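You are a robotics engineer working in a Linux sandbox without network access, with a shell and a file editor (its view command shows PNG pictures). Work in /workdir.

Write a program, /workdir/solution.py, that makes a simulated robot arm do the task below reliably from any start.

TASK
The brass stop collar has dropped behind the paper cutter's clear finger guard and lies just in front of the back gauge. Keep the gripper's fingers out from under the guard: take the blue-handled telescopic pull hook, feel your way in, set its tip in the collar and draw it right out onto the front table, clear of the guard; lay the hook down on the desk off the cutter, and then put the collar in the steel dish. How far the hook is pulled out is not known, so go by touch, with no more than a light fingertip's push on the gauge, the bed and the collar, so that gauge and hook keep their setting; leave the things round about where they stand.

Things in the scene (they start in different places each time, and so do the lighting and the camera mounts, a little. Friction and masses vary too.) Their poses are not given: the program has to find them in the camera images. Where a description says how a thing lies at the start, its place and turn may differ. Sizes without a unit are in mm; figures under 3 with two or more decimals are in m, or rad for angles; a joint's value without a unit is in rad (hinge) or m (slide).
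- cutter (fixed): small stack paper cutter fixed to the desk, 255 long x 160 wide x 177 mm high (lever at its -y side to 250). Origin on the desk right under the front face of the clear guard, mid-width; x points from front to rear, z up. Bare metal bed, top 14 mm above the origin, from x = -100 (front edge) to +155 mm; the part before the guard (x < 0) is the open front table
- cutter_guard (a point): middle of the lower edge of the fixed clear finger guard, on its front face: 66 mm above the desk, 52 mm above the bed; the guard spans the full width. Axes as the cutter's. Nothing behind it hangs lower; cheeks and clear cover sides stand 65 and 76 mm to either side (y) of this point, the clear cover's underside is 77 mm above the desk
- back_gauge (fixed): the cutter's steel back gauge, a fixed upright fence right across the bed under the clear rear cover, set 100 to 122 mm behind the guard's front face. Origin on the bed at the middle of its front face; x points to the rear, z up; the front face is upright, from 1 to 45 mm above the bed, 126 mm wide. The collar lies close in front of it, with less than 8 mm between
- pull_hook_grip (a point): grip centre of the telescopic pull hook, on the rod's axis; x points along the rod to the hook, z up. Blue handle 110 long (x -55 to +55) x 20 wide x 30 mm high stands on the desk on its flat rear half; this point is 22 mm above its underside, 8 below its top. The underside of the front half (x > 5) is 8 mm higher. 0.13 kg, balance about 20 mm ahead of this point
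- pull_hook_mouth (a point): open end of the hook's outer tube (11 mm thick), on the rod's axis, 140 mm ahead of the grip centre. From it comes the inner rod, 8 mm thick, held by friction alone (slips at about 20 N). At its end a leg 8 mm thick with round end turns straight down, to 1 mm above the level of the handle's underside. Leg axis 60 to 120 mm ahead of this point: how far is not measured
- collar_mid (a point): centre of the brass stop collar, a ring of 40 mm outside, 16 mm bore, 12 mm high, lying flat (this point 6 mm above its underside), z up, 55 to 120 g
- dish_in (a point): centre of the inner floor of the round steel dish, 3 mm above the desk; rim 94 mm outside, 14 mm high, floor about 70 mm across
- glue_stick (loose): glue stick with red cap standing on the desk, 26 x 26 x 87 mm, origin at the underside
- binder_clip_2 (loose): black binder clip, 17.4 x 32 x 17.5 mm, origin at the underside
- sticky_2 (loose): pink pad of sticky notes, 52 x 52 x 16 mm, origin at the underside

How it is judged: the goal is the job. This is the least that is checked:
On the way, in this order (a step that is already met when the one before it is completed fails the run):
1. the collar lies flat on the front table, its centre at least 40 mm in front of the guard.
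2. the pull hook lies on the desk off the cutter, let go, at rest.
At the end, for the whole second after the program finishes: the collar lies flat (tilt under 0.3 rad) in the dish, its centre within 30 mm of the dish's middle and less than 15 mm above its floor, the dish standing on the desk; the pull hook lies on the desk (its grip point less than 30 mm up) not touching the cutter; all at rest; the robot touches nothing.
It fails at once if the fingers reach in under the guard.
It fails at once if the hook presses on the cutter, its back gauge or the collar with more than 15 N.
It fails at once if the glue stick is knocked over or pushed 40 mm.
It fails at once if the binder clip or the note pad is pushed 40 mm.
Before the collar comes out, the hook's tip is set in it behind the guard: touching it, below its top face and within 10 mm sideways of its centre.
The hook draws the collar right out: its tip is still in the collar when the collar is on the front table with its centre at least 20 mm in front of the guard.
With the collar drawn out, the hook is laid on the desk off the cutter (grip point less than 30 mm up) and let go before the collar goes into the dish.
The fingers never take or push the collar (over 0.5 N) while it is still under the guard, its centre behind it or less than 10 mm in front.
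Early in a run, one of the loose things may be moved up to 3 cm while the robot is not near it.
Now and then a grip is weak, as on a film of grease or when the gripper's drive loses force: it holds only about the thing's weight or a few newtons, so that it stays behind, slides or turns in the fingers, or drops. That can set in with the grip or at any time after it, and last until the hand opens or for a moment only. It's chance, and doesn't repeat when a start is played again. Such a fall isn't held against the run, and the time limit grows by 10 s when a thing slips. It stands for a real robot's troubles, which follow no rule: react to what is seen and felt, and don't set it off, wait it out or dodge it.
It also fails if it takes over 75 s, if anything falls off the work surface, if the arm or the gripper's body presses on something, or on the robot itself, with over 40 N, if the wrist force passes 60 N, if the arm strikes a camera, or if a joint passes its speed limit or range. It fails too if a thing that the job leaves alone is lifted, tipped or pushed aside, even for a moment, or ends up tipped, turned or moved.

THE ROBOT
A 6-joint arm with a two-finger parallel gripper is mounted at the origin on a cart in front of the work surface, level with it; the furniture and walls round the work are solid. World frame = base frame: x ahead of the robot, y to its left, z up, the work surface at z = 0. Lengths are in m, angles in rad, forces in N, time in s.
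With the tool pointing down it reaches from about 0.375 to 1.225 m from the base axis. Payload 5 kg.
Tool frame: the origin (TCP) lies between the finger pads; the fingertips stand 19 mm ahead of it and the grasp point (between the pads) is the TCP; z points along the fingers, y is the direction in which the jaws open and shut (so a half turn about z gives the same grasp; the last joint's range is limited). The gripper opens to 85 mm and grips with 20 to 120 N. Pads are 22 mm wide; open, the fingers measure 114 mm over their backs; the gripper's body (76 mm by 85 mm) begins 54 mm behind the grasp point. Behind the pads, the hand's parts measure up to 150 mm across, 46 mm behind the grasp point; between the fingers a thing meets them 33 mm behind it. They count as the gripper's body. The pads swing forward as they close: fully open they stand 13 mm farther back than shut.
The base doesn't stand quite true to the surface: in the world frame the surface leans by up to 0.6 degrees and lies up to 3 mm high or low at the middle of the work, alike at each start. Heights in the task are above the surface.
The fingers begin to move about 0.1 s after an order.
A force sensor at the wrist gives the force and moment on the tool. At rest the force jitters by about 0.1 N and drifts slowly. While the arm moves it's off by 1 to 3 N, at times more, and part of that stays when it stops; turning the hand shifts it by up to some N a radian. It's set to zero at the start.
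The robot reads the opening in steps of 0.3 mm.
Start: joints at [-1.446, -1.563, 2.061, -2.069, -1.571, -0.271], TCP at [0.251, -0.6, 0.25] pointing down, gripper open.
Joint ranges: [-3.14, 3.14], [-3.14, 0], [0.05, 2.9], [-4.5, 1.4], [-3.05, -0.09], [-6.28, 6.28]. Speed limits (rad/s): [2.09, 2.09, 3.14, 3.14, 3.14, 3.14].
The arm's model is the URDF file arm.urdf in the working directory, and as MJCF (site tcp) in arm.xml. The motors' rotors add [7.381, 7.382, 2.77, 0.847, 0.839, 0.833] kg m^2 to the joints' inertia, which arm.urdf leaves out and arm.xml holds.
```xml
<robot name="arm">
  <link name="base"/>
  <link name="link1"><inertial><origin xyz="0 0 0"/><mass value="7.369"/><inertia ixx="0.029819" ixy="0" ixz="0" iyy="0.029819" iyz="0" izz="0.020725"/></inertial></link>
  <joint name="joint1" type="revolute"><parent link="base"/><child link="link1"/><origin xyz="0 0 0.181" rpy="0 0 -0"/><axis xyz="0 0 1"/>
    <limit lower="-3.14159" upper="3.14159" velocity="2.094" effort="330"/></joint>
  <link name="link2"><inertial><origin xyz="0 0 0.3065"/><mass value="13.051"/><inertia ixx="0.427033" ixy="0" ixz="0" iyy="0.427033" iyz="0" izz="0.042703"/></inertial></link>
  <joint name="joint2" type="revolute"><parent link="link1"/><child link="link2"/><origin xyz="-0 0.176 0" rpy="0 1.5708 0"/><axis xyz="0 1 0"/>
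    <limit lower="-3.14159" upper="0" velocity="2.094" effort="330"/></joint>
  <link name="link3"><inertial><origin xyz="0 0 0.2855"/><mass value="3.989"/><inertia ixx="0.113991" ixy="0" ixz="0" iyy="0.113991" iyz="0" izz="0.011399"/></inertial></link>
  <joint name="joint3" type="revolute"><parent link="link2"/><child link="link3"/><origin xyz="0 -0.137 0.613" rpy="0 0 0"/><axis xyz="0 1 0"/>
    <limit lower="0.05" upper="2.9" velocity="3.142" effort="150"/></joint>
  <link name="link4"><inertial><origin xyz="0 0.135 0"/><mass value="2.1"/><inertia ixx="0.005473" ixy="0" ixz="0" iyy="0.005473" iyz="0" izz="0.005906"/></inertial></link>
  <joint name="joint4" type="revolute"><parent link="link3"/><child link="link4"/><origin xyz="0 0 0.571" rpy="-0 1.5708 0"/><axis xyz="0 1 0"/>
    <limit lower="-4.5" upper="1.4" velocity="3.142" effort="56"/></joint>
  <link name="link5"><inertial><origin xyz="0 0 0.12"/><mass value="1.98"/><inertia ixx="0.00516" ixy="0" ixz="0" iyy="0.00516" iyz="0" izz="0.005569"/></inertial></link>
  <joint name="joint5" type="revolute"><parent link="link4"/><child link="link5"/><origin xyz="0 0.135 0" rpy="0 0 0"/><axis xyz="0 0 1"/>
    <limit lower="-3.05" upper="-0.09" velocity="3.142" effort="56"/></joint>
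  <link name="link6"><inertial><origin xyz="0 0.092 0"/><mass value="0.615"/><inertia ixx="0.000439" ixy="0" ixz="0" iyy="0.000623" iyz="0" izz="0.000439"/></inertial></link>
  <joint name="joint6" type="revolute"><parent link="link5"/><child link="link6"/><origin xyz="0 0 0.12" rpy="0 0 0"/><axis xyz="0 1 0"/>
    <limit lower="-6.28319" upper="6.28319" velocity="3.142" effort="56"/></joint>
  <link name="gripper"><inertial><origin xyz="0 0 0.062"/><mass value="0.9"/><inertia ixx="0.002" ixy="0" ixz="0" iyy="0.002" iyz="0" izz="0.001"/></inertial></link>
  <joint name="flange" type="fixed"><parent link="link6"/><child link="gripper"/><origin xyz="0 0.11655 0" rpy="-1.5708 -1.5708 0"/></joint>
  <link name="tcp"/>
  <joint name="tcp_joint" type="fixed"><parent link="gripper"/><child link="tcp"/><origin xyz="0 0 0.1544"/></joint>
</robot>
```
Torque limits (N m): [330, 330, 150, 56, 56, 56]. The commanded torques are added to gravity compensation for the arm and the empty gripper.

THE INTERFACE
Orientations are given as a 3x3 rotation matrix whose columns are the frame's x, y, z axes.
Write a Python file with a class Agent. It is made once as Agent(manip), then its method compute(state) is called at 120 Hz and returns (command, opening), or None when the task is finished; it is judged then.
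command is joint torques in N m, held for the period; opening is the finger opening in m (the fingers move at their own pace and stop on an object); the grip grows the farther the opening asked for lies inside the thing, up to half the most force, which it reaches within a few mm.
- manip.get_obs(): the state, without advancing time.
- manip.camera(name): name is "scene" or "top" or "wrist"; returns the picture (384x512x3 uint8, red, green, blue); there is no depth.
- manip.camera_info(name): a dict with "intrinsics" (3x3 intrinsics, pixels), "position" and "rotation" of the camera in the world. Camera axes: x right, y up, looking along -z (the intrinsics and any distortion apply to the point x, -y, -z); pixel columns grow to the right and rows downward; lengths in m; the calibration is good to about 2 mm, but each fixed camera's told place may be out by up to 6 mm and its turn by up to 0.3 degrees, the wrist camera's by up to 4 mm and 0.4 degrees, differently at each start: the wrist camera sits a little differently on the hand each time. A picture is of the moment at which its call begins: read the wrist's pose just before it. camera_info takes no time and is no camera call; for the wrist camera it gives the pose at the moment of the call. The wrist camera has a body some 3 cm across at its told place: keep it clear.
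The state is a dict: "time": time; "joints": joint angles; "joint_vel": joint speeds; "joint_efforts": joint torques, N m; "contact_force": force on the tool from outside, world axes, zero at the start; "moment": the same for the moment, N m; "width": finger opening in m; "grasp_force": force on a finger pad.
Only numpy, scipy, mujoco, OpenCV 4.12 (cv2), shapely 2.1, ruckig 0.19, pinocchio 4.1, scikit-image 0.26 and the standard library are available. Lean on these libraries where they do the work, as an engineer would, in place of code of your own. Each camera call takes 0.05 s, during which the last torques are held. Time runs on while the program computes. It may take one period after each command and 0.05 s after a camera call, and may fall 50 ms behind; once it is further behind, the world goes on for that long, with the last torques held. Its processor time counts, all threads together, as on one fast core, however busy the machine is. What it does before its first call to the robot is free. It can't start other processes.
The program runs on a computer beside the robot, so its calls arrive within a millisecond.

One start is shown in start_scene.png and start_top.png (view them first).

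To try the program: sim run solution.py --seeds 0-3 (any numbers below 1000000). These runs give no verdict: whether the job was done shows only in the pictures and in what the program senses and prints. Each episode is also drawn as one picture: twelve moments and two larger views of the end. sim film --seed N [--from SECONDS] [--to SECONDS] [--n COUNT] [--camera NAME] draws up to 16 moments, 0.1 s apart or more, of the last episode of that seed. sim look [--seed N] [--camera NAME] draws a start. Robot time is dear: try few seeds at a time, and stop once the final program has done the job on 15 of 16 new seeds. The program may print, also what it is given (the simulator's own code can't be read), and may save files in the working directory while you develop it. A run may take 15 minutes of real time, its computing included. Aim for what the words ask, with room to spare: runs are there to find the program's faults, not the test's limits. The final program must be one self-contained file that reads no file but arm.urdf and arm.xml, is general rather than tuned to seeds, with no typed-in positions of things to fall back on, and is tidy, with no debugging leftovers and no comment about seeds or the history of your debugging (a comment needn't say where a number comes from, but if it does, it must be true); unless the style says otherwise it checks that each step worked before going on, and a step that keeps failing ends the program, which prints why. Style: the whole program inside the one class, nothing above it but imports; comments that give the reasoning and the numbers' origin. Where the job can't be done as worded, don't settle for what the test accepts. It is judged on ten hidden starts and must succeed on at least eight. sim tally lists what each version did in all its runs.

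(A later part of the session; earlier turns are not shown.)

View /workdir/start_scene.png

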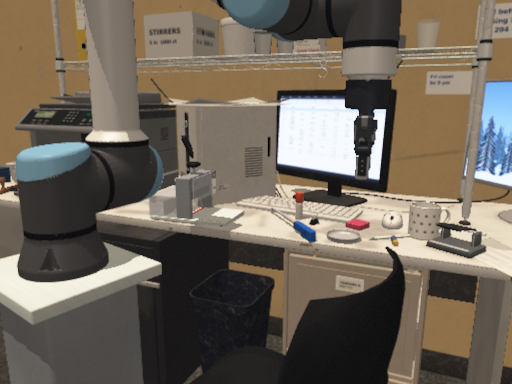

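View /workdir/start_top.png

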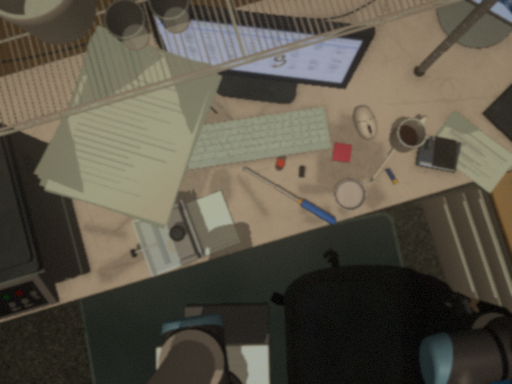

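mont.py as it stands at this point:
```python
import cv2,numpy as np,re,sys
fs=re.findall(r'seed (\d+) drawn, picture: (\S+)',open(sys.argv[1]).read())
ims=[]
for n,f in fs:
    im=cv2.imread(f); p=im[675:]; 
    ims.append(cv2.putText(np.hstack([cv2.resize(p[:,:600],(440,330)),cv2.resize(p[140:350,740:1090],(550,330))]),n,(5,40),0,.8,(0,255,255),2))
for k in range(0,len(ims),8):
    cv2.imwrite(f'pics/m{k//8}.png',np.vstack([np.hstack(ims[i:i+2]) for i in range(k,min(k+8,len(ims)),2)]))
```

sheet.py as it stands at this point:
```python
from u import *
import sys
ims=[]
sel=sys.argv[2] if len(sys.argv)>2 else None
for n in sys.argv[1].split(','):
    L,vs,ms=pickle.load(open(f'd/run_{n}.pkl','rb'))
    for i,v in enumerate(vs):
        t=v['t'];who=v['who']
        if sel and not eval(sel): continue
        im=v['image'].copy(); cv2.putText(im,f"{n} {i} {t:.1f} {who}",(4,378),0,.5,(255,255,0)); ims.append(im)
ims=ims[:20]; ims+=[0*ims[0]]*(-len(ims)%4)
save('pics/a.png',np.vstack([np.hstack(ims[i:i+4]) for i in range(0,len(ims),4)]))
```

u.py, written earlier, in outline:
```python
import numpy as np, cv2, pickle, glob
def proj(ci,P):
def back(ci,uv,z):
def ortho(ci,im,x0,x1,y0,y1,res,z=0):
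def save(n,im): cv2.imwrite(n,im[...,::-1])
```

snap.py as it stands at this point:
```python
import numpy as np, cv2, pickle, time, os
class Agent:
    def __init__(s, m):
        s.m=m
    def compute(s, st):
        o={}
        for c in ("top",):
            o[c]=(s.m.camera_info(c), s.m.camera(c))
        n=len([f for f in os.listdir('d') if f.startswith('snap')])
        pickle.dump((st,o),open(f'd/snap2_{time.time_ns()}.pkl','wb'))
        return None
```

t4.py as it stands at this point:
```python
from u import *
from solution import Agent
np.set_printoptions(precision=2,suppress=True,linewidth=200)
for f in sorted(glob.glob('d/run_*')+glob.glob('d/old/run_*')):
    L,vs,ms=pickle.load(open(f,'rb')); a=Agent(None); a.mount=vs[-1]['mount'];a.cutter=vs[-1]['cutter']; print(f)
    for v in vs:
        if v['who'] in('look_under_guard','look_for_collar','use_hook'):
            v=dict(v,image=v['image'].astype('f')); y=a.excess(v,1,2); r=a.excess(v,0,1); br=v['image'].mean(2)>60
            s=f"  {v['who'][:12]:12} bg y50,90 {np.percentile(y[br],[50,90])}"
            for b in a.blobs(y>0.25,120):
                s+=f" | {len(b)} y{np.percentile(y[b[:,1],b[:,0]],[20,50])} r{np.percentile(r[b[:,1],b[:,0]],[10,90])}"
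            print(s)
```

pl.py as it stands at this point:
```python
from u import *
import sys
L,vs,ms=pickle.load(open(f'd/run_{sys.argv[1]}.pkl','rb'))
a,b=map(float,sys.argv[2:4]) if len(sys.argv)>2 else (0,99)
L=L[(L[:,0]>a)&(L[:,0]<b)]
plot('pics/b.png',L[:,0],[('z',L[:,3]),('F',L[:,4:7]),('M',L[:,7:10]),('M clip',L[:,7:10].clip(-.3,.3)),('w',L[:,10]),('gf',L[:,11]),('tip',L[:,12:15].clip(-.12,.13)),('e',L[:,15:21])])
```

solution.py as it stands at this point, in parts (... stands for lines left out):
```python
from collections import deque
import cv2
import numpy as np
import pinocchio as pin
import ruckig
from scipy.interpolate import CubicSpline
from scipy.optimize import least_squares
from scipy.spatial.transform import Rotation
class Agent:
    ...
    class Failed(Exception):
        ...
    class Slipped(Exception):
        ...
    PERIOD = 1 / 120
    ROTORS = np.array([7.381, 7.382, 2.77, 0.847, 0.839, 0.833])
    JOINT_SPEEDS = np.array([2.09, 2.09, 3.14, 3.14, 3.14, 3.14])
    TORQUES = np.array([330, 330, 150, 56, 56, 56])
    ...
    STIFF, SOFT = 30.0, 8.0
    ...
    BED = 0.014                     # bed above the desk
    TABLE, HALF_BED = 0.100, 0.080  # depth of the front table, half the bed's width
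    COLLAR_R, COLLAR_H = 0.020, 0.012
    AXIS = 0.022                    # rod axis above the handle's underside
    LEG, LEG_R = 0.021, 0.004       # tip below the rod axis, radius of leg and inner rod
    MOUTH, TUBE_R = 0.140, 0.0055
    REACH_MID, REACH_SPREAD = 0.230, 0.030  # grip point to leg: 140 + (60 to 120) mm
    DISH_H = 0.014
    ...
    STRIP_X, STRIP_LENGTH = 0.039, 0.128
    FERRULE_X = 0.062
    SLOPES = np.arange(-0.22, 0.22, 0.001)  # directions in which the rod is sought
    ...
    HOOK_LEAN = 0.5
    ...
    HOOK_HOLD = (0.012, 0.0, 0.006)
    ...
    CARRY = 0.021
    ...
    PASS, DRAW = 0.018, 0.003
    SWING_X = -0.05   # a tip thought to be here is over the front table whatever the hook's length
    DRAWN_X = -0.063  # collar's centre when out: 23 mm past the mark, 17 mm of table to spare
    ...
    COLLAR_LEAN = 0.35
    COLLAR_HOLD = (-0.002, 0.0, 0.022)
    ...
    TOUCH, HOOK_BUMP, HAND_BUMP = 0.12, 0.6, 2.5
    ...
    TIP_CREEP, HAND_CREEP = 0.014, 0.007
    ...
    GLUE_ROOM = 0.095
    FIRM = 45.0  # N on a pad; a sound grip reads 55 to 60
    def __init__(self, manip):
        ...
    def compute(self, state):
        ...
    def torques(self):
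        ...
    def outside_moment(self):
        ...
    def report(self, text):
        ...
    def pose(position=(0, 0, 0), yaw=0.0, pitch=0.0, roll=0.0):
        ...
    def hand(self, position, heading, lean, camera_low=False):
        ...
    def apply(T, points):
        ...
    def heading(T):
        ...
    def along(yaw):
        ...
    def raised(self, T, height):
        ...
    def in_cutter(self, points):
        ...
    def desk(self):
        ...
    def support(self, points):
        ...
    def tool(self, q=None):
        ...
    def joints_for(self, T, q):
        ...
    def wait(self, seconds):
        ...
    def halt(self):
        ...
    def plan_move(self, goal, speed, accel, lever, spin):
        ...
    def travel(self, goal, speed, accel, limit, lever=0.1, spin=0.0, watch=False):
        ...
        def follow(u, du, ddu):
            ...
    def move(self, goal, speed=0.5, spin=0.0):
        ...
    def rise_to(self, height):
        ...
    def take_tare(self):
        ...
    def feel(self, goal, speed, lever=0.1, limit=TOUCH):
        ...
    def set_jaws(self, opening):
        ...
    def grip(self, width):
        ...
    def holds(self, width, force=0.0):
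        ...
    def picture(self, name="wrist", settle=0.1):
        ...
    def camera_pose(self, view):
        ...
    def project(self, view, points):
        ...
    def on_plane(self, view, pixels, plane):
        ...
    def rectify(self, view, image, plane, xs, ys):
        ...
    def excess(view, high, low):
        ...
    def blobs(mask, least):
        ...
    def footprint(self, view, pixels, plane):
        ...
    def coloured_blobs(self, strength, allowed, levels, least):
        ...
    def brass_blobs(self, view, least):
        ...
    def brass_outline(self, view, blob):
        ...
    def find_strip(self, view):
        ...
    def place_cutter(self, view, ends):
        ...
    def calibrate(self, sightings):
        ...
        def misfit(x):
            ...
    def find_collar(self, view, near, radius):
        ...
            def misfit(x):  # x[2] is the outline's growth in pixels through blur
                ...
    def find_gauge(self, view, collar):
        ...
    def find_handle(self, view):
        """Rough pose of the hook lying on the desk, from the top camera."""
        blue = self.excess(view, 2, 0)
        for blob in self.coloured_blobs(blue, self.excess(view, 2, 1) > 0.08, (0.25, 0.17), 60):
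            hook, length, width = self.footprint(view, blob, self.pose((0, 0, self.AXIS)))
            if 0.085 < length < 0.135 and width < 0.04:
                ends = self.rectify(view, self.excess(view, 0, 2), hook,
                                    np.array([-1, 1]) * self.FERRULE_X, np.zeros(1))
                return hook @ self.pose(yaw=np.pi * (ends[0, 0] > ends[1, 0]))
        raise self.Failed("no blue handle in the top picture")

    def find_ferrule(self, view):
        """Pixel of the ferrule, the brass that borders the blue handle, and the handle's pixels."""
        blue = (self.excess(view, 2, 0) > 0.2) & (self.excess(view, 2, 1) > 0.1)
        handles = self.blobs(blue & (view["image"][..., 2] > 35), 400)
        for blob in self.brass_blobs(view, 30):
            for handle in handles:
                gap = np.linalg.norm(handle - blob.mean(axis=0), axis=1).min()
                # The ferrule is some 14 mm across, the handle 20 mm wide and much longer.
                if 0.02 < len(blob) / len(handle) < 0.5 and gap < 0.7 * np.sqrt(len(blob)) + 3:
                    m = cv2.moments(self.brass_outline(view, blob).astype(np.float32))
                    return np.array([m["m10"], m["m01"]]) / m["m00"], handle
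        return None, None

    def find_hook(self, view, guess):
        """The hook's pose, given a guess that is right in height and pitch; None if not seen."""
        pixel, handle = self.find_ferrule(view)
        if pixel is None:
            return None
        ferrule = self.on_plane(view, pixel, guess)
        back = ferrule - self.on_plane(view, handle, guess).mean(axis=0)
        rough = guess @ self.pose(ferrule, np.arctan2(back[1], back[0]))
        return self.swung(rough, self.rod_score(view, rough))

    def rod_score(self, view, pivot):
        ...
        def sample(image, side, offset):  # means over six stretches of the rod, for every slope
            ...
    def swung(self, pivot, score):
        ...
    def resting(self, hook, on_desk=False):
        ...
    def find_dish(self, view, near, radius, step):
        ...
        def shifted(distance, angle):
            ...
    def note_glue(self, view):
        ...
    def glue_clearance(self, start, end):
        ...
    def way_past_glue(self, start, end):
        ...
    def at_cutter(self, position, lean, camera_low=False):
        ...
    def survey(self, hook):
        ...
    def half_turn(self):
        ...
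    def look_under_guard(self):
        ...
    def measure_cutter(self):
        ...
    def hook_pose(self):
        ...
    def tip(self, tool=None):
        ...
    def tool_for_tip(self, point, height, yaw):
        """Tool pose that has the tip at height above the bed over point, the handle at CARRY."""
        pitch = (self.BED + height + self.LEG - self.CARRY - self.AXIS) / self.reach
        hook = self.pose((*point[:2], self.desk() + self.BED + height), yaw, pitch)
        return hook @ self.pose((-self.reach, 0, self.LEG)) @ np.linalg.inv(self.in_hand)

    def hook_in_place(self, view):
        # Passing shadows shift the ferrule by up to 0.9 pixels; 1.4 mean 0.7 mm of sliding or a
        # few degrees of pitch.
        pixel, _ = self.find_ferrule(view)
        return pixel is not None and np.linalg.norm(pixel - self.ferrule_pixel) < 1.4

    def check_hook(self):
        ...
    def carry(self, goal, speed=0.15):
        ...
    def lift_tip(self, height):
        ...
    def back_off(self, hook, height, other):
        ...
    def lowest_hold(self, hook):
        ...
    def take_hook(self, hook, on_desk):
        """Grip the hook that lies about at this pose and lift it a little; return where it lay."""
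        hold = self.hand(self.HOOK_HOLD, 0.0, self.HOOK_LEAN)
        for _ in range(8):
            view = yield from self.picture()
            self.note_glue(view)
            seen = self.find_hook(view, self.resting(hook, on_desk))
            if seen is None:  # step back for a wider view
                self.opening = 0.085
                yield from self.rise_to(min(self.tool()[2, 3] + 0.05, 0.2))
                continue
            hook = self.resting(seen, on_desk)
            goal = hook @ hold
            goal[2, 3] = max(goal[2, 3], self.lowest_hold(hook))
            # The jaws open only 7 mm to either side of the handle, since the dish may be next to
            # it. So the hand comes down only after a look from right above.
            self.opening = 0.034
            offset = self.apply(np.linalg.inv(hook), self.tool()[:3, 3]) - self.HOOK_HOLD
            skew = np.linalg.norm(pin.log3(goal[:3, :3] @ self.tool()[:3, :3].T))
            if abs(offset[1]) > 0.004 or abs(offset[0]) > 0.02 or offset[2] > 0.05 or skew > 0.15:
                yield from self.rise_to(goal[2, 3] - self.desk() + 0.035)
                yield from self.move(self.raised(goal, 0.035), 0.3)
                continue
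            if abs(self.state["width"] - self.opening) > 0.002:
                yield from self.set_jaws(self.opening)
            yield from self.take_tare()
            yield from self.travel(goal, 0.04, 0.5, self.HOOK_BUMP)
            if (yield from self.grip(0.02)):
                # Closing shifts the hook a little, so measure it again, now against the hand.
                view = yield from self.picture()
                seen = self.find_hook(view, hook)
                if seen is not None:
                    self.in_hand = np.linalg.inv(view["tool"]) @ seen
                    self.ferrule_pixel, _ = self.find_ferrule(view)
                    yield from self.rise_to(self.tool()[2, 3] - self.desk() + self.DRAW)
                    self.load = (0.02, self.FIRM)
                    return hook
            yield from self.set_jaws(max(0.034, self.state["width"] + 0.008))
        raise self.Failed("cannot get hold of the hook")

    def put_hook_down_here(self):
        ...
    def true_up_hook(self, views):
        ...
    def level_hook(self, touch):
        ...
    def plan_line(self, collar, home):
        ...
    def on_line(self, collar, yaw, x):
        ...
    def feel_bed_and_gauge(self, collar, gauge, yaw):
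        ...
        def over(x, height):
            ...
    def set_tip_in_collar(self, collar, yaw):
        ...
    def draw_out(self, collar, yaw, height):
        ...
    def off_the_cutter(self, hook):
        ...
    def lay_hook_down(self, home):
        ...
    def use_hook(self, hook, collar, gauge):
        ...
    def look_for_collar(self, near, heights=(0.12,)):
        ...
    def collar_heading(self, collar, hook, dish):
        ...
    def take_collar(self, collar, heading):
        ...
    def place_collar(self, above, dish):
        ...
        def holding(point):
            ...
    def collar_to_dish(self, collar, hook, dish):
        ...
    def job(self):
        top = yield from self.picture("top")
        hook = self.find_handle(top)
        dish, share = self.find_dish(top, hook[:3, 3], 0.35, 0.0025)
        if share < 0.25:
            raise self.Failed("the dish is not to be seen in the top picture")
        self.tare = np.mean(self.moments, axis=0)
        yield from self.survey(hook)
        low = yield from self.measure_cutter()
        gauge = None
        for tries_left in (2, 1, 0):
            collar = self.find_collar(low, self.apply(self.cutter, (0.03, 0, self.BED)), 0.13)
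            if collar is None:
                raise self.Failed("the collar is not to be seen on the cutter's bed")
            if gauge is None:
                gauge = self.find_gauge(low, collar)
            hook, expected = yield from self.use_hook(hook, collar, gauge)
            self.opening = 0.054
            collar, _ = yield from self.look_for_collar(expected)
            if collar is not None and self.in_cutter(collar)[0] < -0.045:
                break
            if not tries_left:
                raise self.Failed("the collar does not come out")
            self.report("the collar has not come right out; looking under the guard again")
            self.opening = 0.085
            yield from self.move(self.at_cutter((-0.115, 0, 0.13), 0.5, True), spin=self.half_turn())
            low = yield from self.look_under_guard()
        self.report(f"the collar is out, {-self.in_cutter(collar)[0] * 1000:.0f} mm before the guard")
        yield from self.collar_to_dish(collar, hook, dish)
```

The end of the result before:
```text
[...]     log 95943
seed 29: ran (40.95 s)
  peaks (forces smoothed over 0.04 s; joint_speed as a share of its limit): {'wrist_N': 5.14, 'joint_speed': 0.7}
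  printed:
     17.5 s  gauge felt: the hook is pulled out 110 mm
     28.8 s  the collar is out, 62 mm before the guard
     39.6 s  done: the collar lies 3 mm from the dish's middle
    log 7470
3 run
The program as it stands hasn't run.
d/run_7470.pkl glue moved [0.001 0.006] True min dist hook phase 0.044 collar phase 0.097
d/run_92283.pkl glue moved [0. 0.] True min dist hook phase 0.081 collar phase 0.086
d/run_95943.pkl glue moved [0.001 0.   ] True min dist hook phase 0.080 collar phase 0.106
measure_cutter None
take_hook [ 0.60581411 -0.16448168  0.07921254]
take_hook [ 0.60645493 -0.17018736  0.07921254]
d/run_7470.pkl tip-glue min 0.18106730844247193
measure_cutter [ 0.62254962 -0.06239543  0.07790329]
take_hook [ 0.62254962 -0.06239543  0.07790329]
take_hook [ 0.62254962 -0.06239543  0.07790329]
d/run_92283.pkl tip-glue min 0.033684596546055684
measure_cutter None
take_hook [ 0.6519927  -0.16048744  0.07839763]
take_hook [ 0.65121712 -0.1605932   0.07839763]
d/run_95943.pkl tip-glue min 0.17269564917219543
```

```bash
cd /workdir; sim tally | tail -3; sim run solution.py --seeds 6000-6015 > final.txt; grep -v -E "drawn|printed" final.txt | sed 's/  peaks.*limit)://'; python mont.py final.txt; sim tally | tail -2
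```

```text
version 20, solution.py: 16 runs, on seeds 5000-5015; peak wrist force 6 N, highest fall 3 mm, largest shift of a thing to be left alone 2 mm
version 21, dev.py: 3 runs, on seeds 29,5007,5012; peak wrist force 5 N, highest fall 0 mm, largest shift of a thing to be left alone 0 mm
The program as it stands hasn't run.
seed 6000: ran (44.54 s)
 {'wrist_N': 4.77, 'joint_speed': 0.7}
     20.8 s  gauge felt: the hook is pulled out 70 mm
     32.3 s  the collar is out, 62 mm before the guard
     43.2 s  done: the collar lies 2 mm from the dish's middle
seed 6001: ran (42.9 s)
 {'wrist_N': 5.3, 'joint_speed': 0.7}
     18.6 s  gauge felt: the hook is pulled out 106 mm
     30.8 s  the collar is out, 63 mm before the guard
     41.6 s  done: the collar lies 1 mm from the dish's middle
seed 6002: ran (43.04 s)
 {'wrist_N': 5.74, 'joint_speed': 0.7}
     18.6 s  gauge felt: the hook is pulled out 105 mm
     30.7 s  the collar is out, 62 mm before the guard
     41.7 s  done: the collar lies 7 mm from the dish's middle
seed 6003: ran (48.04 s)
 {'wrist_N': 5.61, 'joint_speed': 0.7}
     18.5 s  gauge felt: the hook is pulled out 106 mm
     30.5 s  the collar is out, 64 mm before the guard
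     34.5 s  poor grip: 0.038 m, 32 N
     34.5 s  the collar is not held firmly; looking for the collar
     46.7 s  done: the collar lies 2 mm from the dish's middle
seed 6004: ran (50.12 s)
 {'wrist_N': 5.36, 'joint_speed': 0.7}
     10.3 s  the grip has failed; taking the hook again
     13.4 s  poor grip: 0.020 m, 3 N
     26.1 s  gauge felt: the hook is pulled out 83 mm
     38.0 s  the collar is out, 63 mm before the guard
     48.8 s  done: the collar lies 1 mm from the dish's middle
seed 6005: ran (41.25 s)
 {'wrist_N': 5.17, 'joint_speed': 0.7}
     17.6 s  gauge felt: the hook is pulled out 113 mm
     29.3 s  the collar is out, 62 mm before the guard
     40.0 s  done: the collar lies 1 mm from the dish's middle
seed 6006: ran (42.65 s)
 {'wrist_N': 5.1, 'joint_speed': 0.7}
     18.7 s  gauge felt: the hook is pulled out 102 mm
     30.6 s  the collar is out, 65 mm before the guard
     41.4 s  done: the collar lies 2 mm from the dish's middle
seed 6007: ran (10.53 s)
 {'wrist_N': 17.3, 'joint_speed': 0.7}
      9.2 s  giving up: the hand met something on its way
seed 6008: ran (43.96 s, 0.1 s of it while the program computed)
 {'wrist_N': 5.55, 'joint_speed': 0.7}
     20.5 s  gauge felt: the hook is pulled out 76 mm
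     32.2 s  the collar is out, 64 mm before the guard
     42.7 s  done: the collar lies 1 mm from the dish's middle
seed 6009: ran (46.76 s)
 {'wrist_N': 5.39, 'joint_speed': 0.7}
      9.9 s  the grip has failed; taking the hook again
     23.0 s  gauge felt: the hook is pulled out 88 mm
     34.6 s  the collar is out, 62 mm before the guard
     45.5 s  done: the collar lies 1 mm from the dish's middle
seed 6010: ran (44.26 s)
 {'wrist_N': 5.12, 'joint_speed': 0.7}
     20.4 s  gauge felt: the hook is pulled out 76 mm
     32.1 s  the collar is out, 63 mm before the guard
     43.0 s  done: the collar lies 2 mm from the dish's middle
seed 6011: ran (40.48 s)
 {'wrist_N': 5.82, 'joint_speed': 0.7}
     17.0 s  gauge felt: the hook is pulled out 118 mm
     28.5 s  the collar is out, 62 mm before the guard
     39.2 s  done: the collar lies 2 mm from the dish's middle
seed 6012: ran (43.58 s)
 {'wrist_N': 5.24, 'joint_speed': 0.7}
     19.4 s  gauge felt: the hook is pulled out 92 mm
     31.2 s  the collar is out, 62 mm before the guard
     42.3 s  done: the collar lies 1 mm from the dish's middle
seed 6013: ran (42.5 s)
 {'wrist_N': 5.74, 'joint_speed': 0.7}
     18.9 s  gauge felt: the hook is pulled out 94 mm
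     30.4 s  the collar is out, 64 mm before the guard
     41.2 s  done: the collar lies 3 mm from the dish's middle
seed 6014: ran (45.06 s)
 {'wrist_N': 4.75, 'joint_speed': 0.7}
      9.1 s  poor grip: 0.020 m, 16 N
     20.6 s  gauge felt: the hook is pulled out 99 mm
     32.6 s  the collar is out, 61 mm before the guard
     43.8 s  done: the collar lies 2 mm from the dish's middle
seed 6015: ran (43.19 s)
 {'wrist_N': 5.07, 'joint_speed': 0.7}
     19.5 s  gauge felt: the hook is pulled out 90 mm
     31.3 s  the collar is out, 63 mm before the guard
     41.9 s  done: the collar lies 1 mm from the dish's middle
16 run
version 21, dev.py: 3 runs, on seeds 29,5007,5012; peak wrist force 5 N, highest fall 0 mm, largest shift of a thing to be left alone 0 mm
version 22, solution.py as it stands: 16 runs, on seeds 6000-6015; peak wrist force 17 N, highest fall 0 mm, largest shift of a thing to be left alone 0 mm
```

```bash
cd /workdir; rm d/run_*; sim run dev.py --seeds 6007; n=$(ls d/run_* | sed 's/.*run_//; s/.pkl//'); python sheet.py $n 'True' ; python pl.py $n
```

View /workdir/pics/a.png

```text
seed 6007: ran (10.53 s)
  peaks (forces smoothed over 0.04 s; joint_speed as a share of its limit): {'wrist_N': 17.3, 'joint_speed': 0.7}
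  printed:
      9.2 s  giving up: the hand met something on its way
    log 55545
seed 6007 drawn, picture: /workdir/pics/film_128_6007.png
1 run
```

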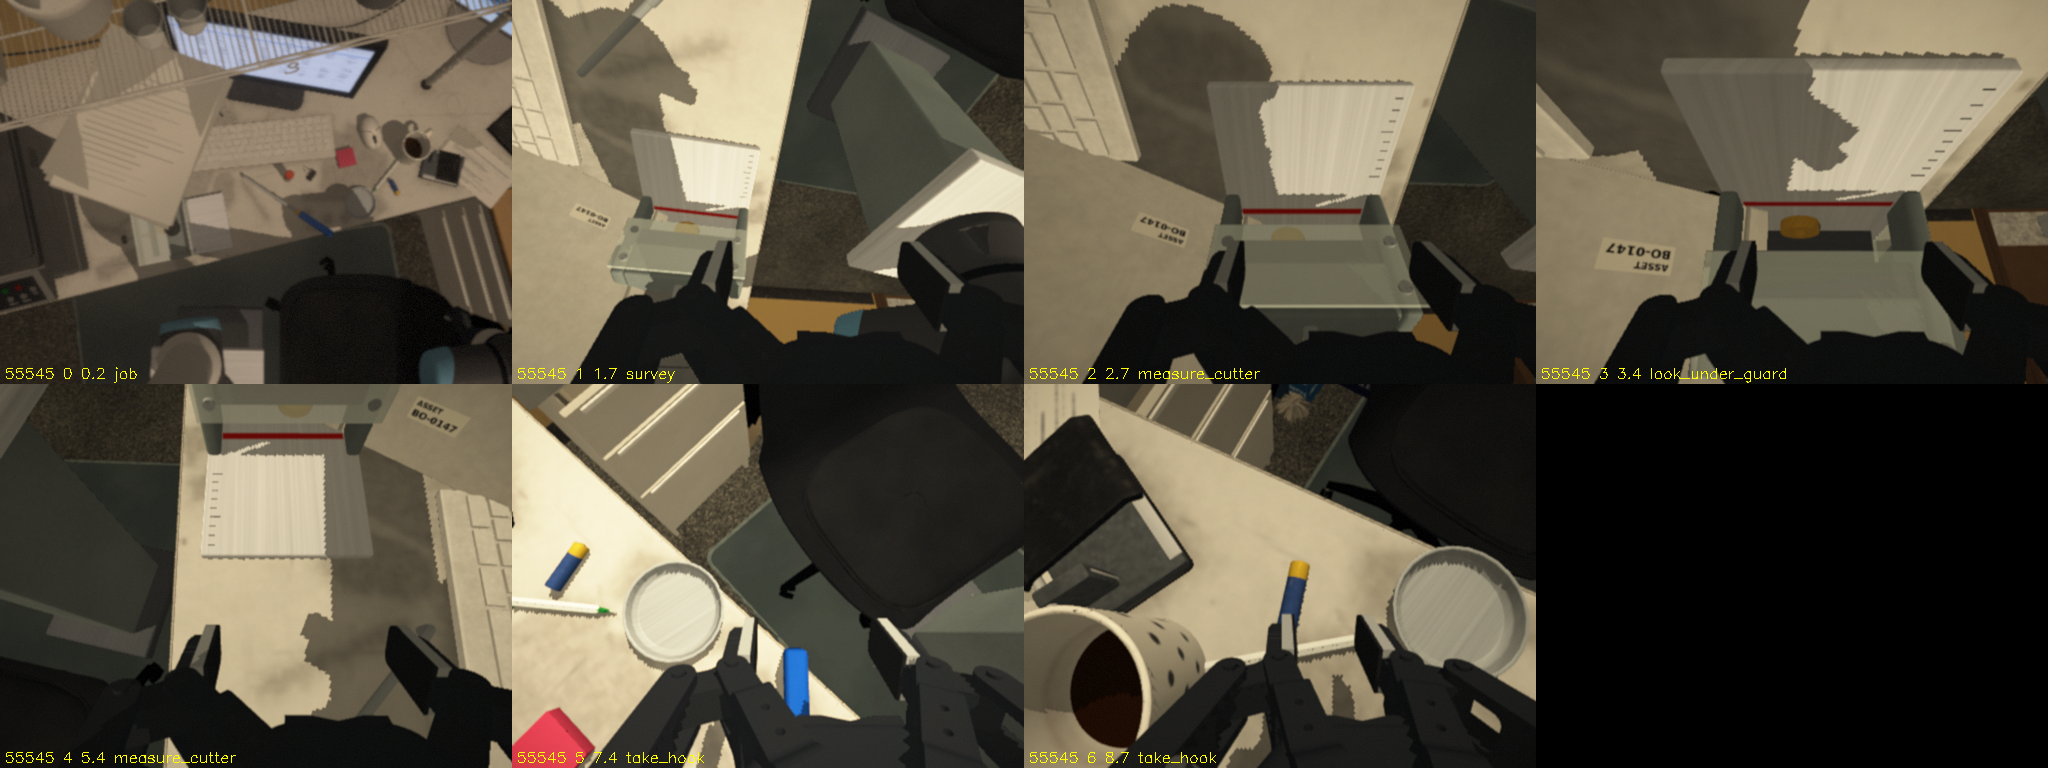

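```bash
cd /workdir; python - <<'E'
s=open('solution.py').read()
def rep(a,b):
    global s
    assert s.count(a)==1,(a,s.count(a)); s=s.replace(a,b)
rep('''"""Rough pose of the hook lying on the desk, from the top camera."""''','''"""Rough pose of the hook on the desk from the top camera, which cannot tell its ends apart."""''')
rep('''                ends = self.rectify(view, self.excess(view, 0, 2), hook,
                                    np.array([-1, 1]) * self.FERRULE_X, np.zeros(1))
                return hook @ self.pose(yaw=np.pi * (ends[0, 0] > ends[1, 0]))
''','''                return hook
''')
rep("def find_ferrule(self, view):","def find_ferrule(self, view, guess):")
rep('''        handles = self.blobs(blue & (view["image"][..., 2] > 35), 400)
''','''        # Other things on the desk are blue and yellow too, so the handle must be near the guess.
        handles = [blob for blob in self.blobs(blue & (view["image"][..., 2] > 35), 400)
                   if np.linalg.norm(self.on_plane(view, blob.mean(axis=0), guess)) < 0.09]
''')
rep("pixel, handle = self.find_ferrule(view)","pixel, handle = self.find_ferrule(view, guess)")
rep("pixel, _ = self.find_ferrule(view)\n        return",'pixel, _ = self.find_ferrule(view, view["tool"] @ self.in_hand)\n        return')
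rep("self.ferrule_pixel, _ = self.find_ferrule(view)","self.ferrule_pixel, _ = self.find_ferrule(view, hook)")
rep('''        gauge = None
''','''        # Come at the hook facing the cutter's way; the wrist camera then sees where it points.
        if hook[:3, 0] @ self.cutter[:3, 0] < 0:
            hook = hook @ self.pose(yaw=np.pi)
        gauge = None
''')
open('solution.py','w').write(s)
E
python - <<'E'
from u import *
from solution import Agent
bad=0;n=0
for f in glob.glob('d/old/run_*'):
    L,vs,ms=pickle.load(open(f,'rb')); a=Agent(None); a.mount=vs[-1]['mount'];a.cutter=vs[-1]['cutter']; F=lambda v:dict(v,image=v['image'].astype('f'))
    h=a.find_handle(F(vs[0])); h=h@a.pose(yaw=np.pi*(h[:3,0]@a.cutter[:3,0]<0))
    s=a.find_hook(F([v for v in vs if v['who']=='take_hook'][0]),a.resting(h,True)); n+=1
    bad+= s is None or abs(a.heading(s)-a.heading(h))>.2
print(n,bad)
E
sim run solution.py --seeds 6007,7000-7015 > final.txt; grep -v -E "drawn|printed|gauge felt" final.txt | sed 's/  peaks.*limit)://'; sed -i '/seed 6007 drawn/d' final.txt; python mont.py final.txt; sim tally | tail -1
```

```text
27 0
seed 6007: ran (40.23 s)
 {'wrist_N': 4.51, 'joint_speed': 0.7}
      9.5 s  the grip has failed; taking the hook again
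     32.1 s  the collar is out, 63 mm before the guard
     38.9 s  giving up: the dish is not where the top camera saw it
seed 7000: ran (41.42 s)
 {'wrist_N': 6.17, 'joint_speed': 0.7}
     29.3 s  the collar is out, 62 mm before the guard
     40.1 s  done: the collar lies 3 mm from the dish's middle
seed 7001: ran (41.43 s)
 {'wrist_N': 4.95, 'joint_speed': 0.7}
      9.1 s  poor grip: 0.020 m, 19 N
     11.1 s  the grip has failed; taking the hook again
     33.5 s  the collar is out, 62 mm before the guard
     40.1 s  giving up: the dish is not where the top camera saw it
seed 7002: ran (42.59 s, 0.07 s of it while the program computed)
 {'wrist_N': 5.7, 'joint_speed': 0.7}
     30.6 s  the collar is out, 63 mm before the guard
     41.3 s  done: the collar lies 1 mm from the dish's middle
seed 7003: ran (45.31 s)
 {'wrist_N': 5.38, 'joint_speed': 0.7}
      9.1 s  poor grip: 0.020 m, 6 N
     33.0 s  the collar is out, 63 mm before the guard
     44.0 s  done: the collar lies 2 mm from the dish's middle
seed 7004: ran (47.06 s)
 {'wrist_N': 5.1, 'joint_speed': 0.7}
      9.9 s  the grip has failed; taking the hook again
     35.0 s  the collar is out, 64 mm before the guard
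     45.8 s  done: the collar lies 2 mm from the dish's middle
seed 7005: ran (44.59 s)
 {'wrist_N': 5.86, 'joint_speed': 0.7}
     32.4 s  the collar is out, 64 mm before the guard
     43.3 s  done: the collar lies 3 mm from the dish's middle
seed 7006: ran (50.81 s, 0.06 s of it while the program computed)
 {'wrist_N': 5.03, 'joint_speed': 0.7}
     14.2 s  the grip has failed; taking the hook again
     38.9 s  the collar is out, 65 mm before the guard
     49.5 s  done: the collar lies 1 mm from the dish's middle
seed 7007: ran (45.17 s)
 {'wrist_N': 5.26, 'joint_speed': 0.7}
     32.9 s  the collar is out, 62 mm before the guard
     43.9 s  done: the collar lies 3 mm from the dish's middle
seed 7008: ran (44.48 s)
 {'wrist_N': 5.29, 'joint_speed': 0.7}
     32.7 s  the collar is out, 65 mm before the guard
     43.2 s  done: the collar lies 2 mm from the dish's middle
seed 7009: ran (38.63 s, 0.07 s of it while the program computed)
 {'wrist_N': 5.36, 'joint_speed': 0.7}
     30.5 s  the collar is out, 64 mm before the guard
     37.3 s  giving up: the dish is not where the top camera saw it
seed 7010: ran (42.58 s, 0.07 s of it while the program computed)
 {'wrist_N': 5.16, 'joint_speed': 0.7}
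     30.6 s  the collar is out, 63 mm before the guard
     41.3 s  done: the collar lies 2 mm from the dish's middle
seed 7011: ran (42.82 s)
 {'wrist_N': 5.64, 'joint_speed': 0.7}
     30.7 s  the collar is out, 63 mm before the guard
     41.5 s  done: the collar lies 2 mm from the dish's middle
seed 7012: ran (41.43 s)
 {'wrist_N': 5.65, 'joint_speed': 0.7}
     29.3 s  the collar is out, 65 mm before the guard
     40.1 s  done: the collar lies 1 mm from the dish's middle
seed 7013: ran (41.79 s)
 {'wrist_N': 4.94, 'joint_speed': 0.7}
     29.7 s  the collar is out, 64 mm before the guard
     40.5 s  done: the collar lies 2 mm from the dish's middle
seed 7014: ran (43.63 s)
 {'wrist_N': 5.38, 'joint_speed': 0.7}
     31.7 s  the collar is out, 64 mm before the guard
     42.3 s  done: the collar lies 2 mm from the dish's middle
seed 7015: ran (43.33 s)
 {'wrist_N': 5.19, 'joint_speed': 0.7}
     30.8 s  the collar is out, 64 mm before the guard
     42.0 s  done: the collar lies 2 mm from the dish's middle
17 run
version 23, solution.py as it stands: 17 runs, on seeds 6007,7000-7015; peak wrist force 6 N, highest fall 0 mm, largest shift of a thing to be left alone 0 mm
```

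```bash
cd /workdir; mkdir -p d/s3; sed -i 's/snap2_/s3\/snap_/' snap.py; sim run snap.py --seeds 6007,7001,7009 >/dev/null; python - <<'E'
from u import *
from solution import Agent
ims=[]
for f in sorted(glob.glob('d/s3/*')):
    st,o=pickle.load(open(f,'rb')); a=Agent(None); ci,im=o['top']; v=dict(ci,name='top',image=im.astype('f'))
    h=a.find_handle(v); d,sc=a.find_dish(v,h[:3,3],0.35,0.0025); print(d,sc,a.find_dish(v,np.array([.58,-.38,0]),0.06,0.0025))
    I=ortho(ci,im,0.35,0.85,-0.66,0.0,0.001,.014).copy(); cv2.circle(I,(int(-d[1]*1000),int((.85-d[0])*1000)),3,(255,0,0),-1); ims.append(np.clip(I*1.4,0,255).astype('u1'))
save('pics/a.png',np.hstack(ims))
import re
fs=[l.split()[-1] for l in open('final.txt') if re.match('seed 700[19] drawn',l)]
cv2.imwrite('pics/b.png',np.vstack([cv2.imread(f)[675:] for f in fs]))
E
```

View /workdir/pics/a.png

View /workdir/pics/b.png

```text
[ 0.57443108 -0.36940456  0.        ] 0.60703903 (array([ 0.575, -0.37 ,  0.   ]), np.float32(0.5757841))
[ 0.57423991 -0.42939963  0.        ] 0.49159113 (array([ 0.575, -0.43 ,  0.   ]), np.float32(0.49113458))
[ 0.57464058 -0.36263915  0.        ] 0.64397794 (array([ 0.575 , -0.3625,  0.    ]), np.float32(0.64193517))
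```

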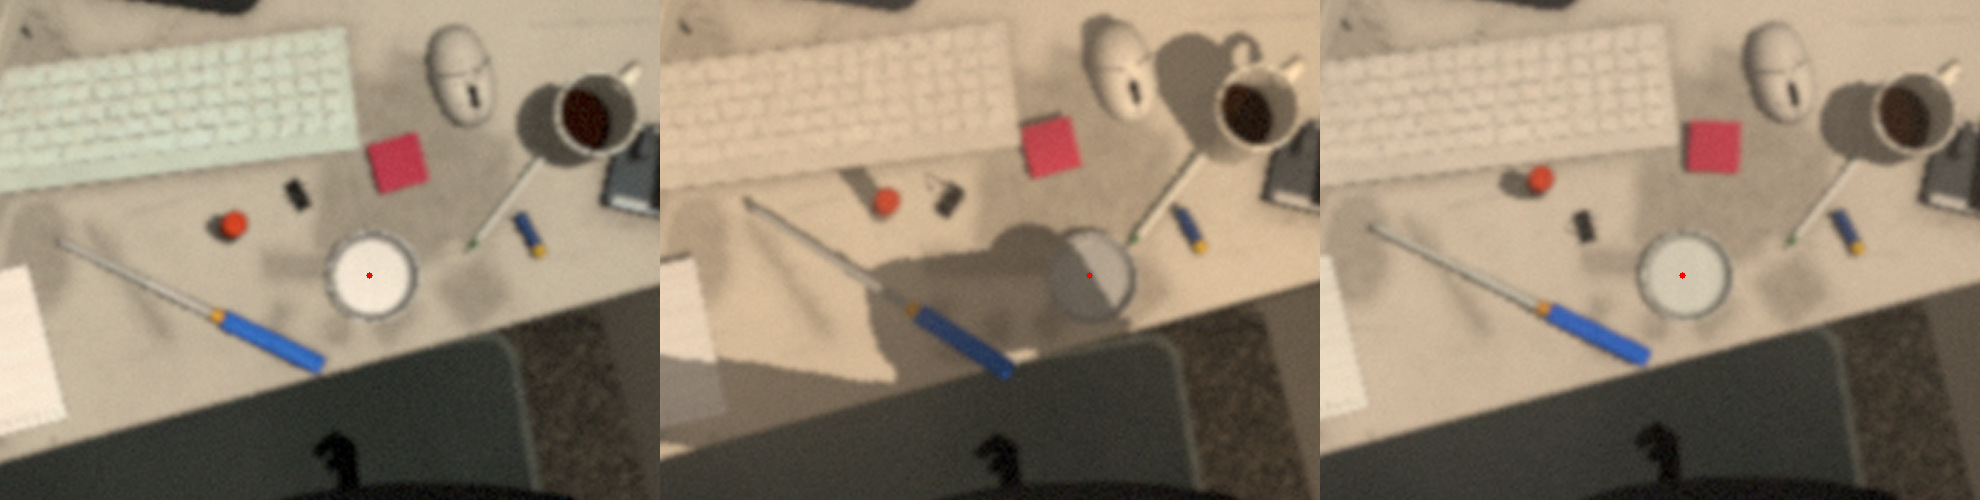

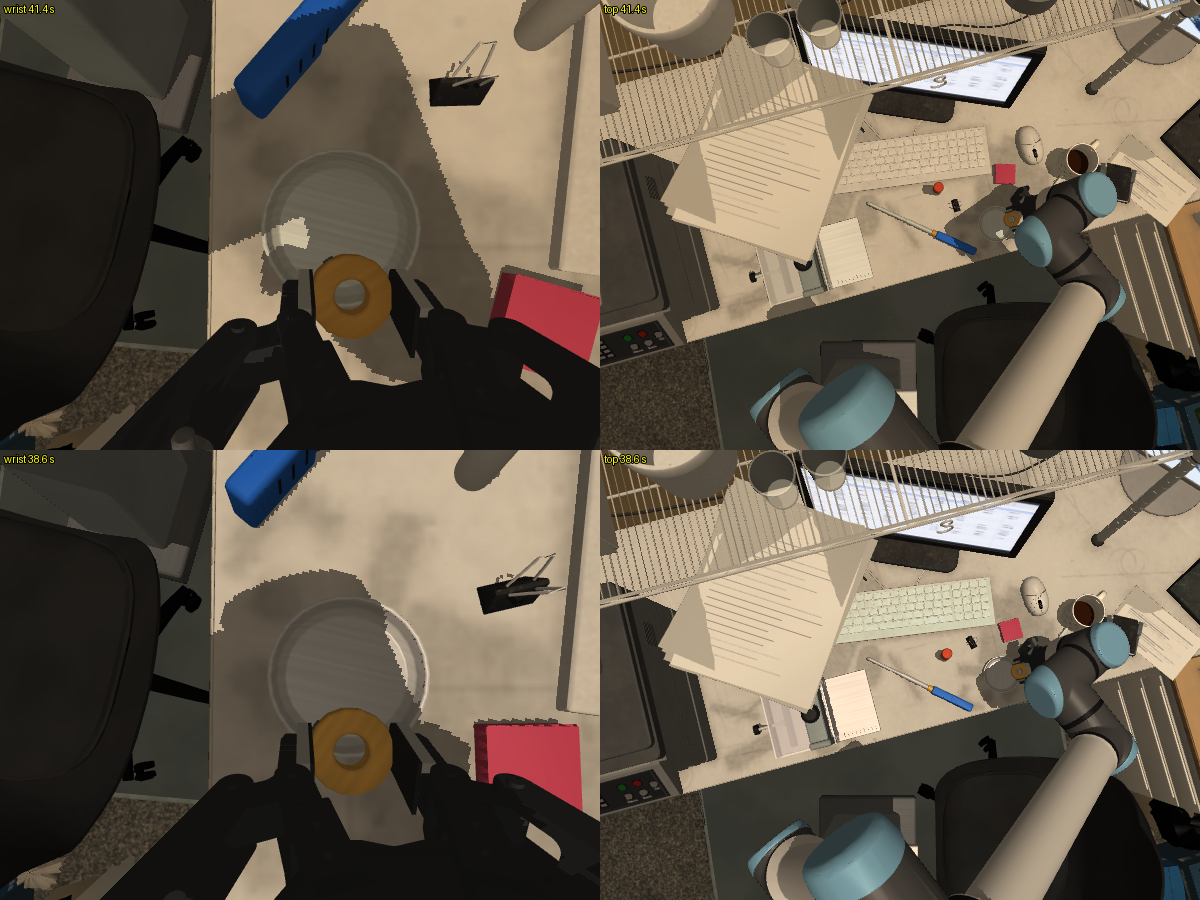

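```bash
cd /workdir; grep -n "find_dish" solution.py; sed -n '/def find_dish/,/^    def [a-z_]*(/p' solution.py; sed -n '/def place_collar/,$p' solution.py; cat mkdev.py; cat u.py; ls d d/old | head -150
```

```text
620:    def find_dish(self, view, near, radius, step):
1078:        dish, share = self.find_dish((yield from self.picture()), dish, 0.025, 0.001)
1091:        dish, _ = self.find_dish((yield from self.picture("top")), dish, 0.04, 0.0025)
1104:                dish, _ = self.find_dish(view, dish, 0.025, 0.001)
1116:        dish, share = self.find_dish(top, hook[:3, 3], 0.35, 0.0025)
    def find_dish(self, view, near, radius, step):
        """Best place for the dish's rim within radius of near, and the share of the rim seen."""
        plane = self.pose((*near[:2], self.desk() + self.DISH_H))
        margin, count = int(0.056 / step), int(radius / step)
        axis = np.arange(-count - margin, count + margin + 1) * step
        light = np.log(self.rectify(view, view["image"].mean(axis=2), plane, axis, axis) + 8)

        def shifted(distance, angle):
            i, j = margin + np.rint(distance * self.along(angle)[:2] / step).astype(int)
            return light[i:i + 2 * count + 1, j:j + 2 * count + 1]

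        # The sloping wall is a ring darker than both the floor inside and the desk outside, which
        # also tells it from a mug with its bright rim.
        score, angles = 0.0, np.linspace(0, 2 * np.pi, 40, endpoint=False)
        for angle in angles:
            dip = np.minimum(shifted(0.032, angle), shifted(0.052, angle)) - shifted(0.0425, angle)
            score = score + np.clip(np.nan_to_num(dip) / 0.08, -0.5, 1)
        score = cv2.GaussianBlur(score, (0, 0), 0.002 / step) / len(angles)
        i, j = np.unravel_index(np.argmax(score), score.shape)
        centre = near[:2] + (np.array([i, j]) - count) * step
        return np.r_[centre, self.desk()], score[i, j]

    def note_glue(self, view):
    def place_collar(self, above, dish):
        """Carry the collar to the dish, set it down and let go; return the dish's exact place."""
        def holding(point):
            return self.pose(point, self.heading(self.cutter)) @ self.hand(
                (*self.COLLAR_HOLD[:2], above), 0.0, self.COLLAR_LEAN)

        # Stop short of the dish, so that the camera sees most of its rim past the collar.
        stop = dish - 0.04 * self.along(self.heading(self.cutter))
        for point in self.way_past_glue(self.tool()[:3, 3], stop):
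            yield from self.move(holding(np.r_[point[:2], self.desk() + 0.038]), 0.25)
        dish, share = self.find_dish((yield from self.picture()), dish, 0.025, 0.001)
        if share < 0.2:
            raise self.Failed("the dish is not where the top camera saw it")
        over = holding(dish + [0, 0, 0.003])
        yield from self.move(self.raised(over, 0.03), 0.2)
        if not (yield from self.travel(self.raised(over, 0.005), 0.04, 0.5, self.HOOK_BUMP)):
            yield from self.feel(self.raised(over, -0.008), self.HAND_CREEP)
        yield from self.set_jaws(0.05)
        return dish

    def collar_to_dish(self, collar, hook, dish):
        """Put the collar in the dish, going after it again until it is seen to lie there."""
        # The dish may have been moved by 3 cm since the start.
        dish, _ = self.find_dish((yield from self.picture("top")), dish, 0.04, 0.0025)
        for _ in range(5):
            try:
                above = yield from self.take_collar(collar, self.collar_heading(collar, hook, dish))
                dish = yield from self.place_collar(above, dish)
            except self.Slipped as reason:
                self.report(f"{reason}; looking for the collar")
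                yield from self.set_jaws(0.054)
            collar, view = yield from self.look_for_collar(self.tool()[:3, 3], (0.12, 0.22))
            if collar is None:
                raise self.Failed("the collar is lost")
            # On the 70 mm floor the collar lies flat up to 15 mm from the middle.
            if np.linalg.norm((collar - dish)[:2]) < 0.04:
                dish, _ = self.find_dish(view, dish, 0.025, 0.001)
                off = np.linalg.norm((collar - dish)[:2])
                if off < 0.014:
                    self.report(f"done: the collar lies {off * 1000:.0f} mm from the dish's middle")
                    return
        raise self.Failed("the collar keeps slipping")

    # ------------------------------------------------------------------ the job

    def job(self):
        top = yield from self.picture("top")
        hook = self.find_handle(top)
        dish, share = self.find_dish(top, hook[:3, 3], 0.35, 0.0025)
        if share < 0.25:
            raise self.Failed("the dish is not to be seen in the top picture")
        self.tare = np.mean(self.moments, axis=0)
        yield from self.survey(hook)
        low = yield from self.measure_cutter()
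        # Come at the hook facing the cutter's way; the wrist camera then sees where it points.
        if hook[:3, 0] @ self.cutter[:3, 0] < 0:
            hook = hook @ self.pose(yaw=np.pi)
        gauge = None
        for tries_left in (2, 1, 0):
            collar = self.find_collar(low, self.apply(self.cutter, (0.03, 0, self.BED)), 0.13)
            if collar is None:
                raise self.Failed("the collar is not to be seen on the cutter's bed")
            if gauge is None:
                gauge = self.find_gauge(low, collar)
            hook, expected = yield from self.use_hook(hook, collar, gauge)
            self.opening = 0.054
            collar, _ = yield from self.look_for_collar(expected)
            if collar is not None and self.in_cutter(collar)[0] < -0.045:
                break
            if not tries_left:
                raise self.Failed("the collar does not come out")
            self.report("the collar has not come right out; looking under the guard again")
            self.opening = 0.085
            yield from self.move(self.at_cutter((-0.115, 0, 0.13), 0.5, True), spin=self.half_turn())
            low = yield from self.look_under_guard()
        self.report(f"the collar is out, {-self.in_cutter(collar)[0] * 1000:.0f} mm before the guard")
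        yield from self.collar_to_dish(collar, hook, dish)
s=open('solution.py').read().replace('class Agent:','class Base:')
s+='''

import pickle, time, os
class Agent(Base):
    def __init__(s,m):
        super().__init__(m); s.log=[]; s.views=[]; s.msgs=[]
    def picture(s,*a,**k):
        v=yield from Base.picture(s,*a,**k)
        import sys
        s.views.append(dict(v,image=v["image"].astype("u1"),t=s.state["time"],who=sys._getframe(1).f_code.co_name,mount=s.mount.copy(),cutter=s.cutter.copy(),in_hand=s.in_hand))
        return v
    def report(s,t):
        Base.report(s,t); s.msgs.append((s.state["time"],t))
    def dump(s):
        p=np.array(s.manip.camera_info("top")["position"])
        n="%d"%(abs(p).sum()*1e6%100000); print("log",n)
        pickle.dump((np.array(s.log),s.views,s.msgs),open(f"d/run_{n}.pkl","wb"))
    def compute(s,st):
        try: r=Base.compute(s,st)
        except Exception:
            import traceback; print(traceback.format_exc()); r=None
        tip=s.in_cutter(s.tip(s.tool())) if s.in_hand is not None else np.zeros(3)
        s.log.append(np.r_[st["time"],s.tool()[:3,3],st["contact_force"],s.moments[-1]-s.tare,st["width"],st["grasp_force"],tip,s.q_ref-s.state["joints"]])
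        if r is None or st["time"]>80: s.dump(); return None
        return r
'''
open('dev.py','w').write(s)
import numpy as np, cv2, pickle, glob
def proj(ci,P):
    c=(np.asarray(P)-ci['position'])@ci['rotation']; c=c*[1,-1,-1]
    u=c@ci['intrinsics'].T
    return u[...,:2]/u[...,2:]
def back(ci,uv,z):
    uv=np.asarray(uv,float); d=np.concatenate([uv,np.ones(uv.shape[:-1]+(1,))],-1)@np.linalg.inv(ci['intrinsics']).T*[1,-1,-1]@ci['rotation'].T
    return ci['position']+d*((z-ci['position'][2])/d[...,2:])
def ortho(ci,im,x0,x1,y0,y1,res,z=0):
    xs=np.arange(x1,x0,-res); ys=np.arange(y1,y0,-res)
    X,Y=np.meshgrid(xs,ys,indexing='ij'); uv=proj(ci,np.stack([X,Y,0*X+z],-1)).astype('f')
    return cv2.remap(im,uv[...,0],uv[...,1],cv2.INTER_CUBIC)
def save(n,im): cv2.imwrite(n,im[...,::-1])
def plot(name,t,series,H=170,W=1500):
    out=[]
    cols=[(200,0,0),(0,150,0),(0,0,220),(200,120,0),(150,0,150),(0,150,150)]
    for title,Y in series:
        Y=np.asarray(Y).reshape(len(t),-1); im=np.full((H,W,3),255,np.uint8); lo,hi=Y.min(),Y.max()+1e-12
        X=((t-t[0])/(t[-1]-t[0])*(W-1))
        for s in range(int(t[0])+1,int(t[-1])+1):
            x=int((s-t[0])/(t[-1]-t[0])*(W-1)); cv2.line(im,(x,0),(x,H),(225,225,225)); cv2.putText(im,str(s),(x,H-3),0,.33,(90,90,90))
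        y0=int((hi)/(hi-lo)*(H-1)); cv2.line(im,(0,y0),(W,y0),(200,200,200))
        for j in range(Y.shape[1]):
            cv2.polylines(im,[np.c_[X,(hi-Y[:,j])/(hi-lo)*(H-1)].astype(np.int32)],False,cols[j%6])
        cv2.putText(im,f'{title} [{lo:.4g},{hi:.4g}]',(5,14),0,.5,(0,0,0)); im[-1]=0; out.append(im)
    save(name,np.vstack(out))
d:
ex1_1799220419097762536.pkl
ex1_1799220421241102842.pkl
ex1_1799220421336663331.pkl
ex1_1799220425756984308.pkl
old
run_55545.pkl
s3
snap2_1799222629532391060.pkl
snap2_1799222630491635406.pkl
snap2_1799222631559281835.pkl
snap2_1799222633163160207.pkl
snap2_1799222638331524607.pkl
snap2_1799222638939922789.pkl
snap2_1799222640461654038.pkl
snap2_1799222642616983357.pkl
snap2_1799222646387722884.pkl
snap2_1799222647386091617.pkl
snap2_1799222648838612084.pkl
snap2_1799222651767443966.pkl
snap2_1799222654224093290.pkl
snap2_1799222655662842833.pkl
snap2_1799222657927325932.pkl
snap2_1799222660229045797.pkl
snap2_1799222661734768129.pkl
snap2_1799222663575586181.pkl
snap2_1799222666706441002.pkl
snap2_1799222669146558295.pkl
snap2_1799222670967262250.pkl
snap2_1799222671776715042.pkl
snap2_1799222674833170300.pkl
snap2_1799222677784909681.pkl
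snap2_1799222678970149969.pkl
snap2_1799222680068705293.pkl
snap2_1799222684391781587.pkl
snap2_1799222685617659660.pkl
snap2_1799222687952483799.pkl
snap2_1799222688022432842.pkl
snap2_1799222693499470322.pkl
snap2_1799222693745918059.pkl
snap2_1799222697480369848.pkl
snap2_1799222697713465290.pkl
snap2_1799222701887099218.pkl
snap2_1799222702070559118.pkl
snap2_1799222705445274542.pkl
snap2_1799222706373735666.pkl
snap2_1799222709020516060.pkl
snap2_1799222709940792883.pkl
snap2_1799222712495136883.pkl
snap2_1799222713792379933.pkl
snap2_1799222717107152125.pkl
snap2_1799222718177468664.pkl
snap2_1799222721544245900.pkl
snap2_1799222721548714512.pkl
snap2_1799222725048843519.pkl
snap2_1799222726174253394.pkl
snap_1799220188357890469.pkl
snap_1799220188647161056.pkl
snap_1799220188745009323.pkl
snap_1799220189129709419.pkl
snap_1799220198351275886.pkl
snap_1799220199386890188.pkl
snap_1799220199620367450.pkl
snap_1799220199826372123.pkl

d/old:
run_11937.pkl
run_15414.pkl
run_18614.pkl
run_19192.pkl
run_20297.pkl
run_32548.pkl
run_32807.pkl
run_64827.pkl
run_65531.pkl
run_7470.pkl
run_75248.pkl
run_75482.pkl
run_76085.pkl
run_76108.pkl
run_76189.pkl
run_78039.pkl
run_79780.pkl
run_81095.pkl
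run_87048.pkl
run_87628.pkl
run_91440.pkl
run_9146.pkl
run_91822.pkl
run_92891.pkl
run_95524.pkl
run_9671.pkl
run_98593.pkl
```

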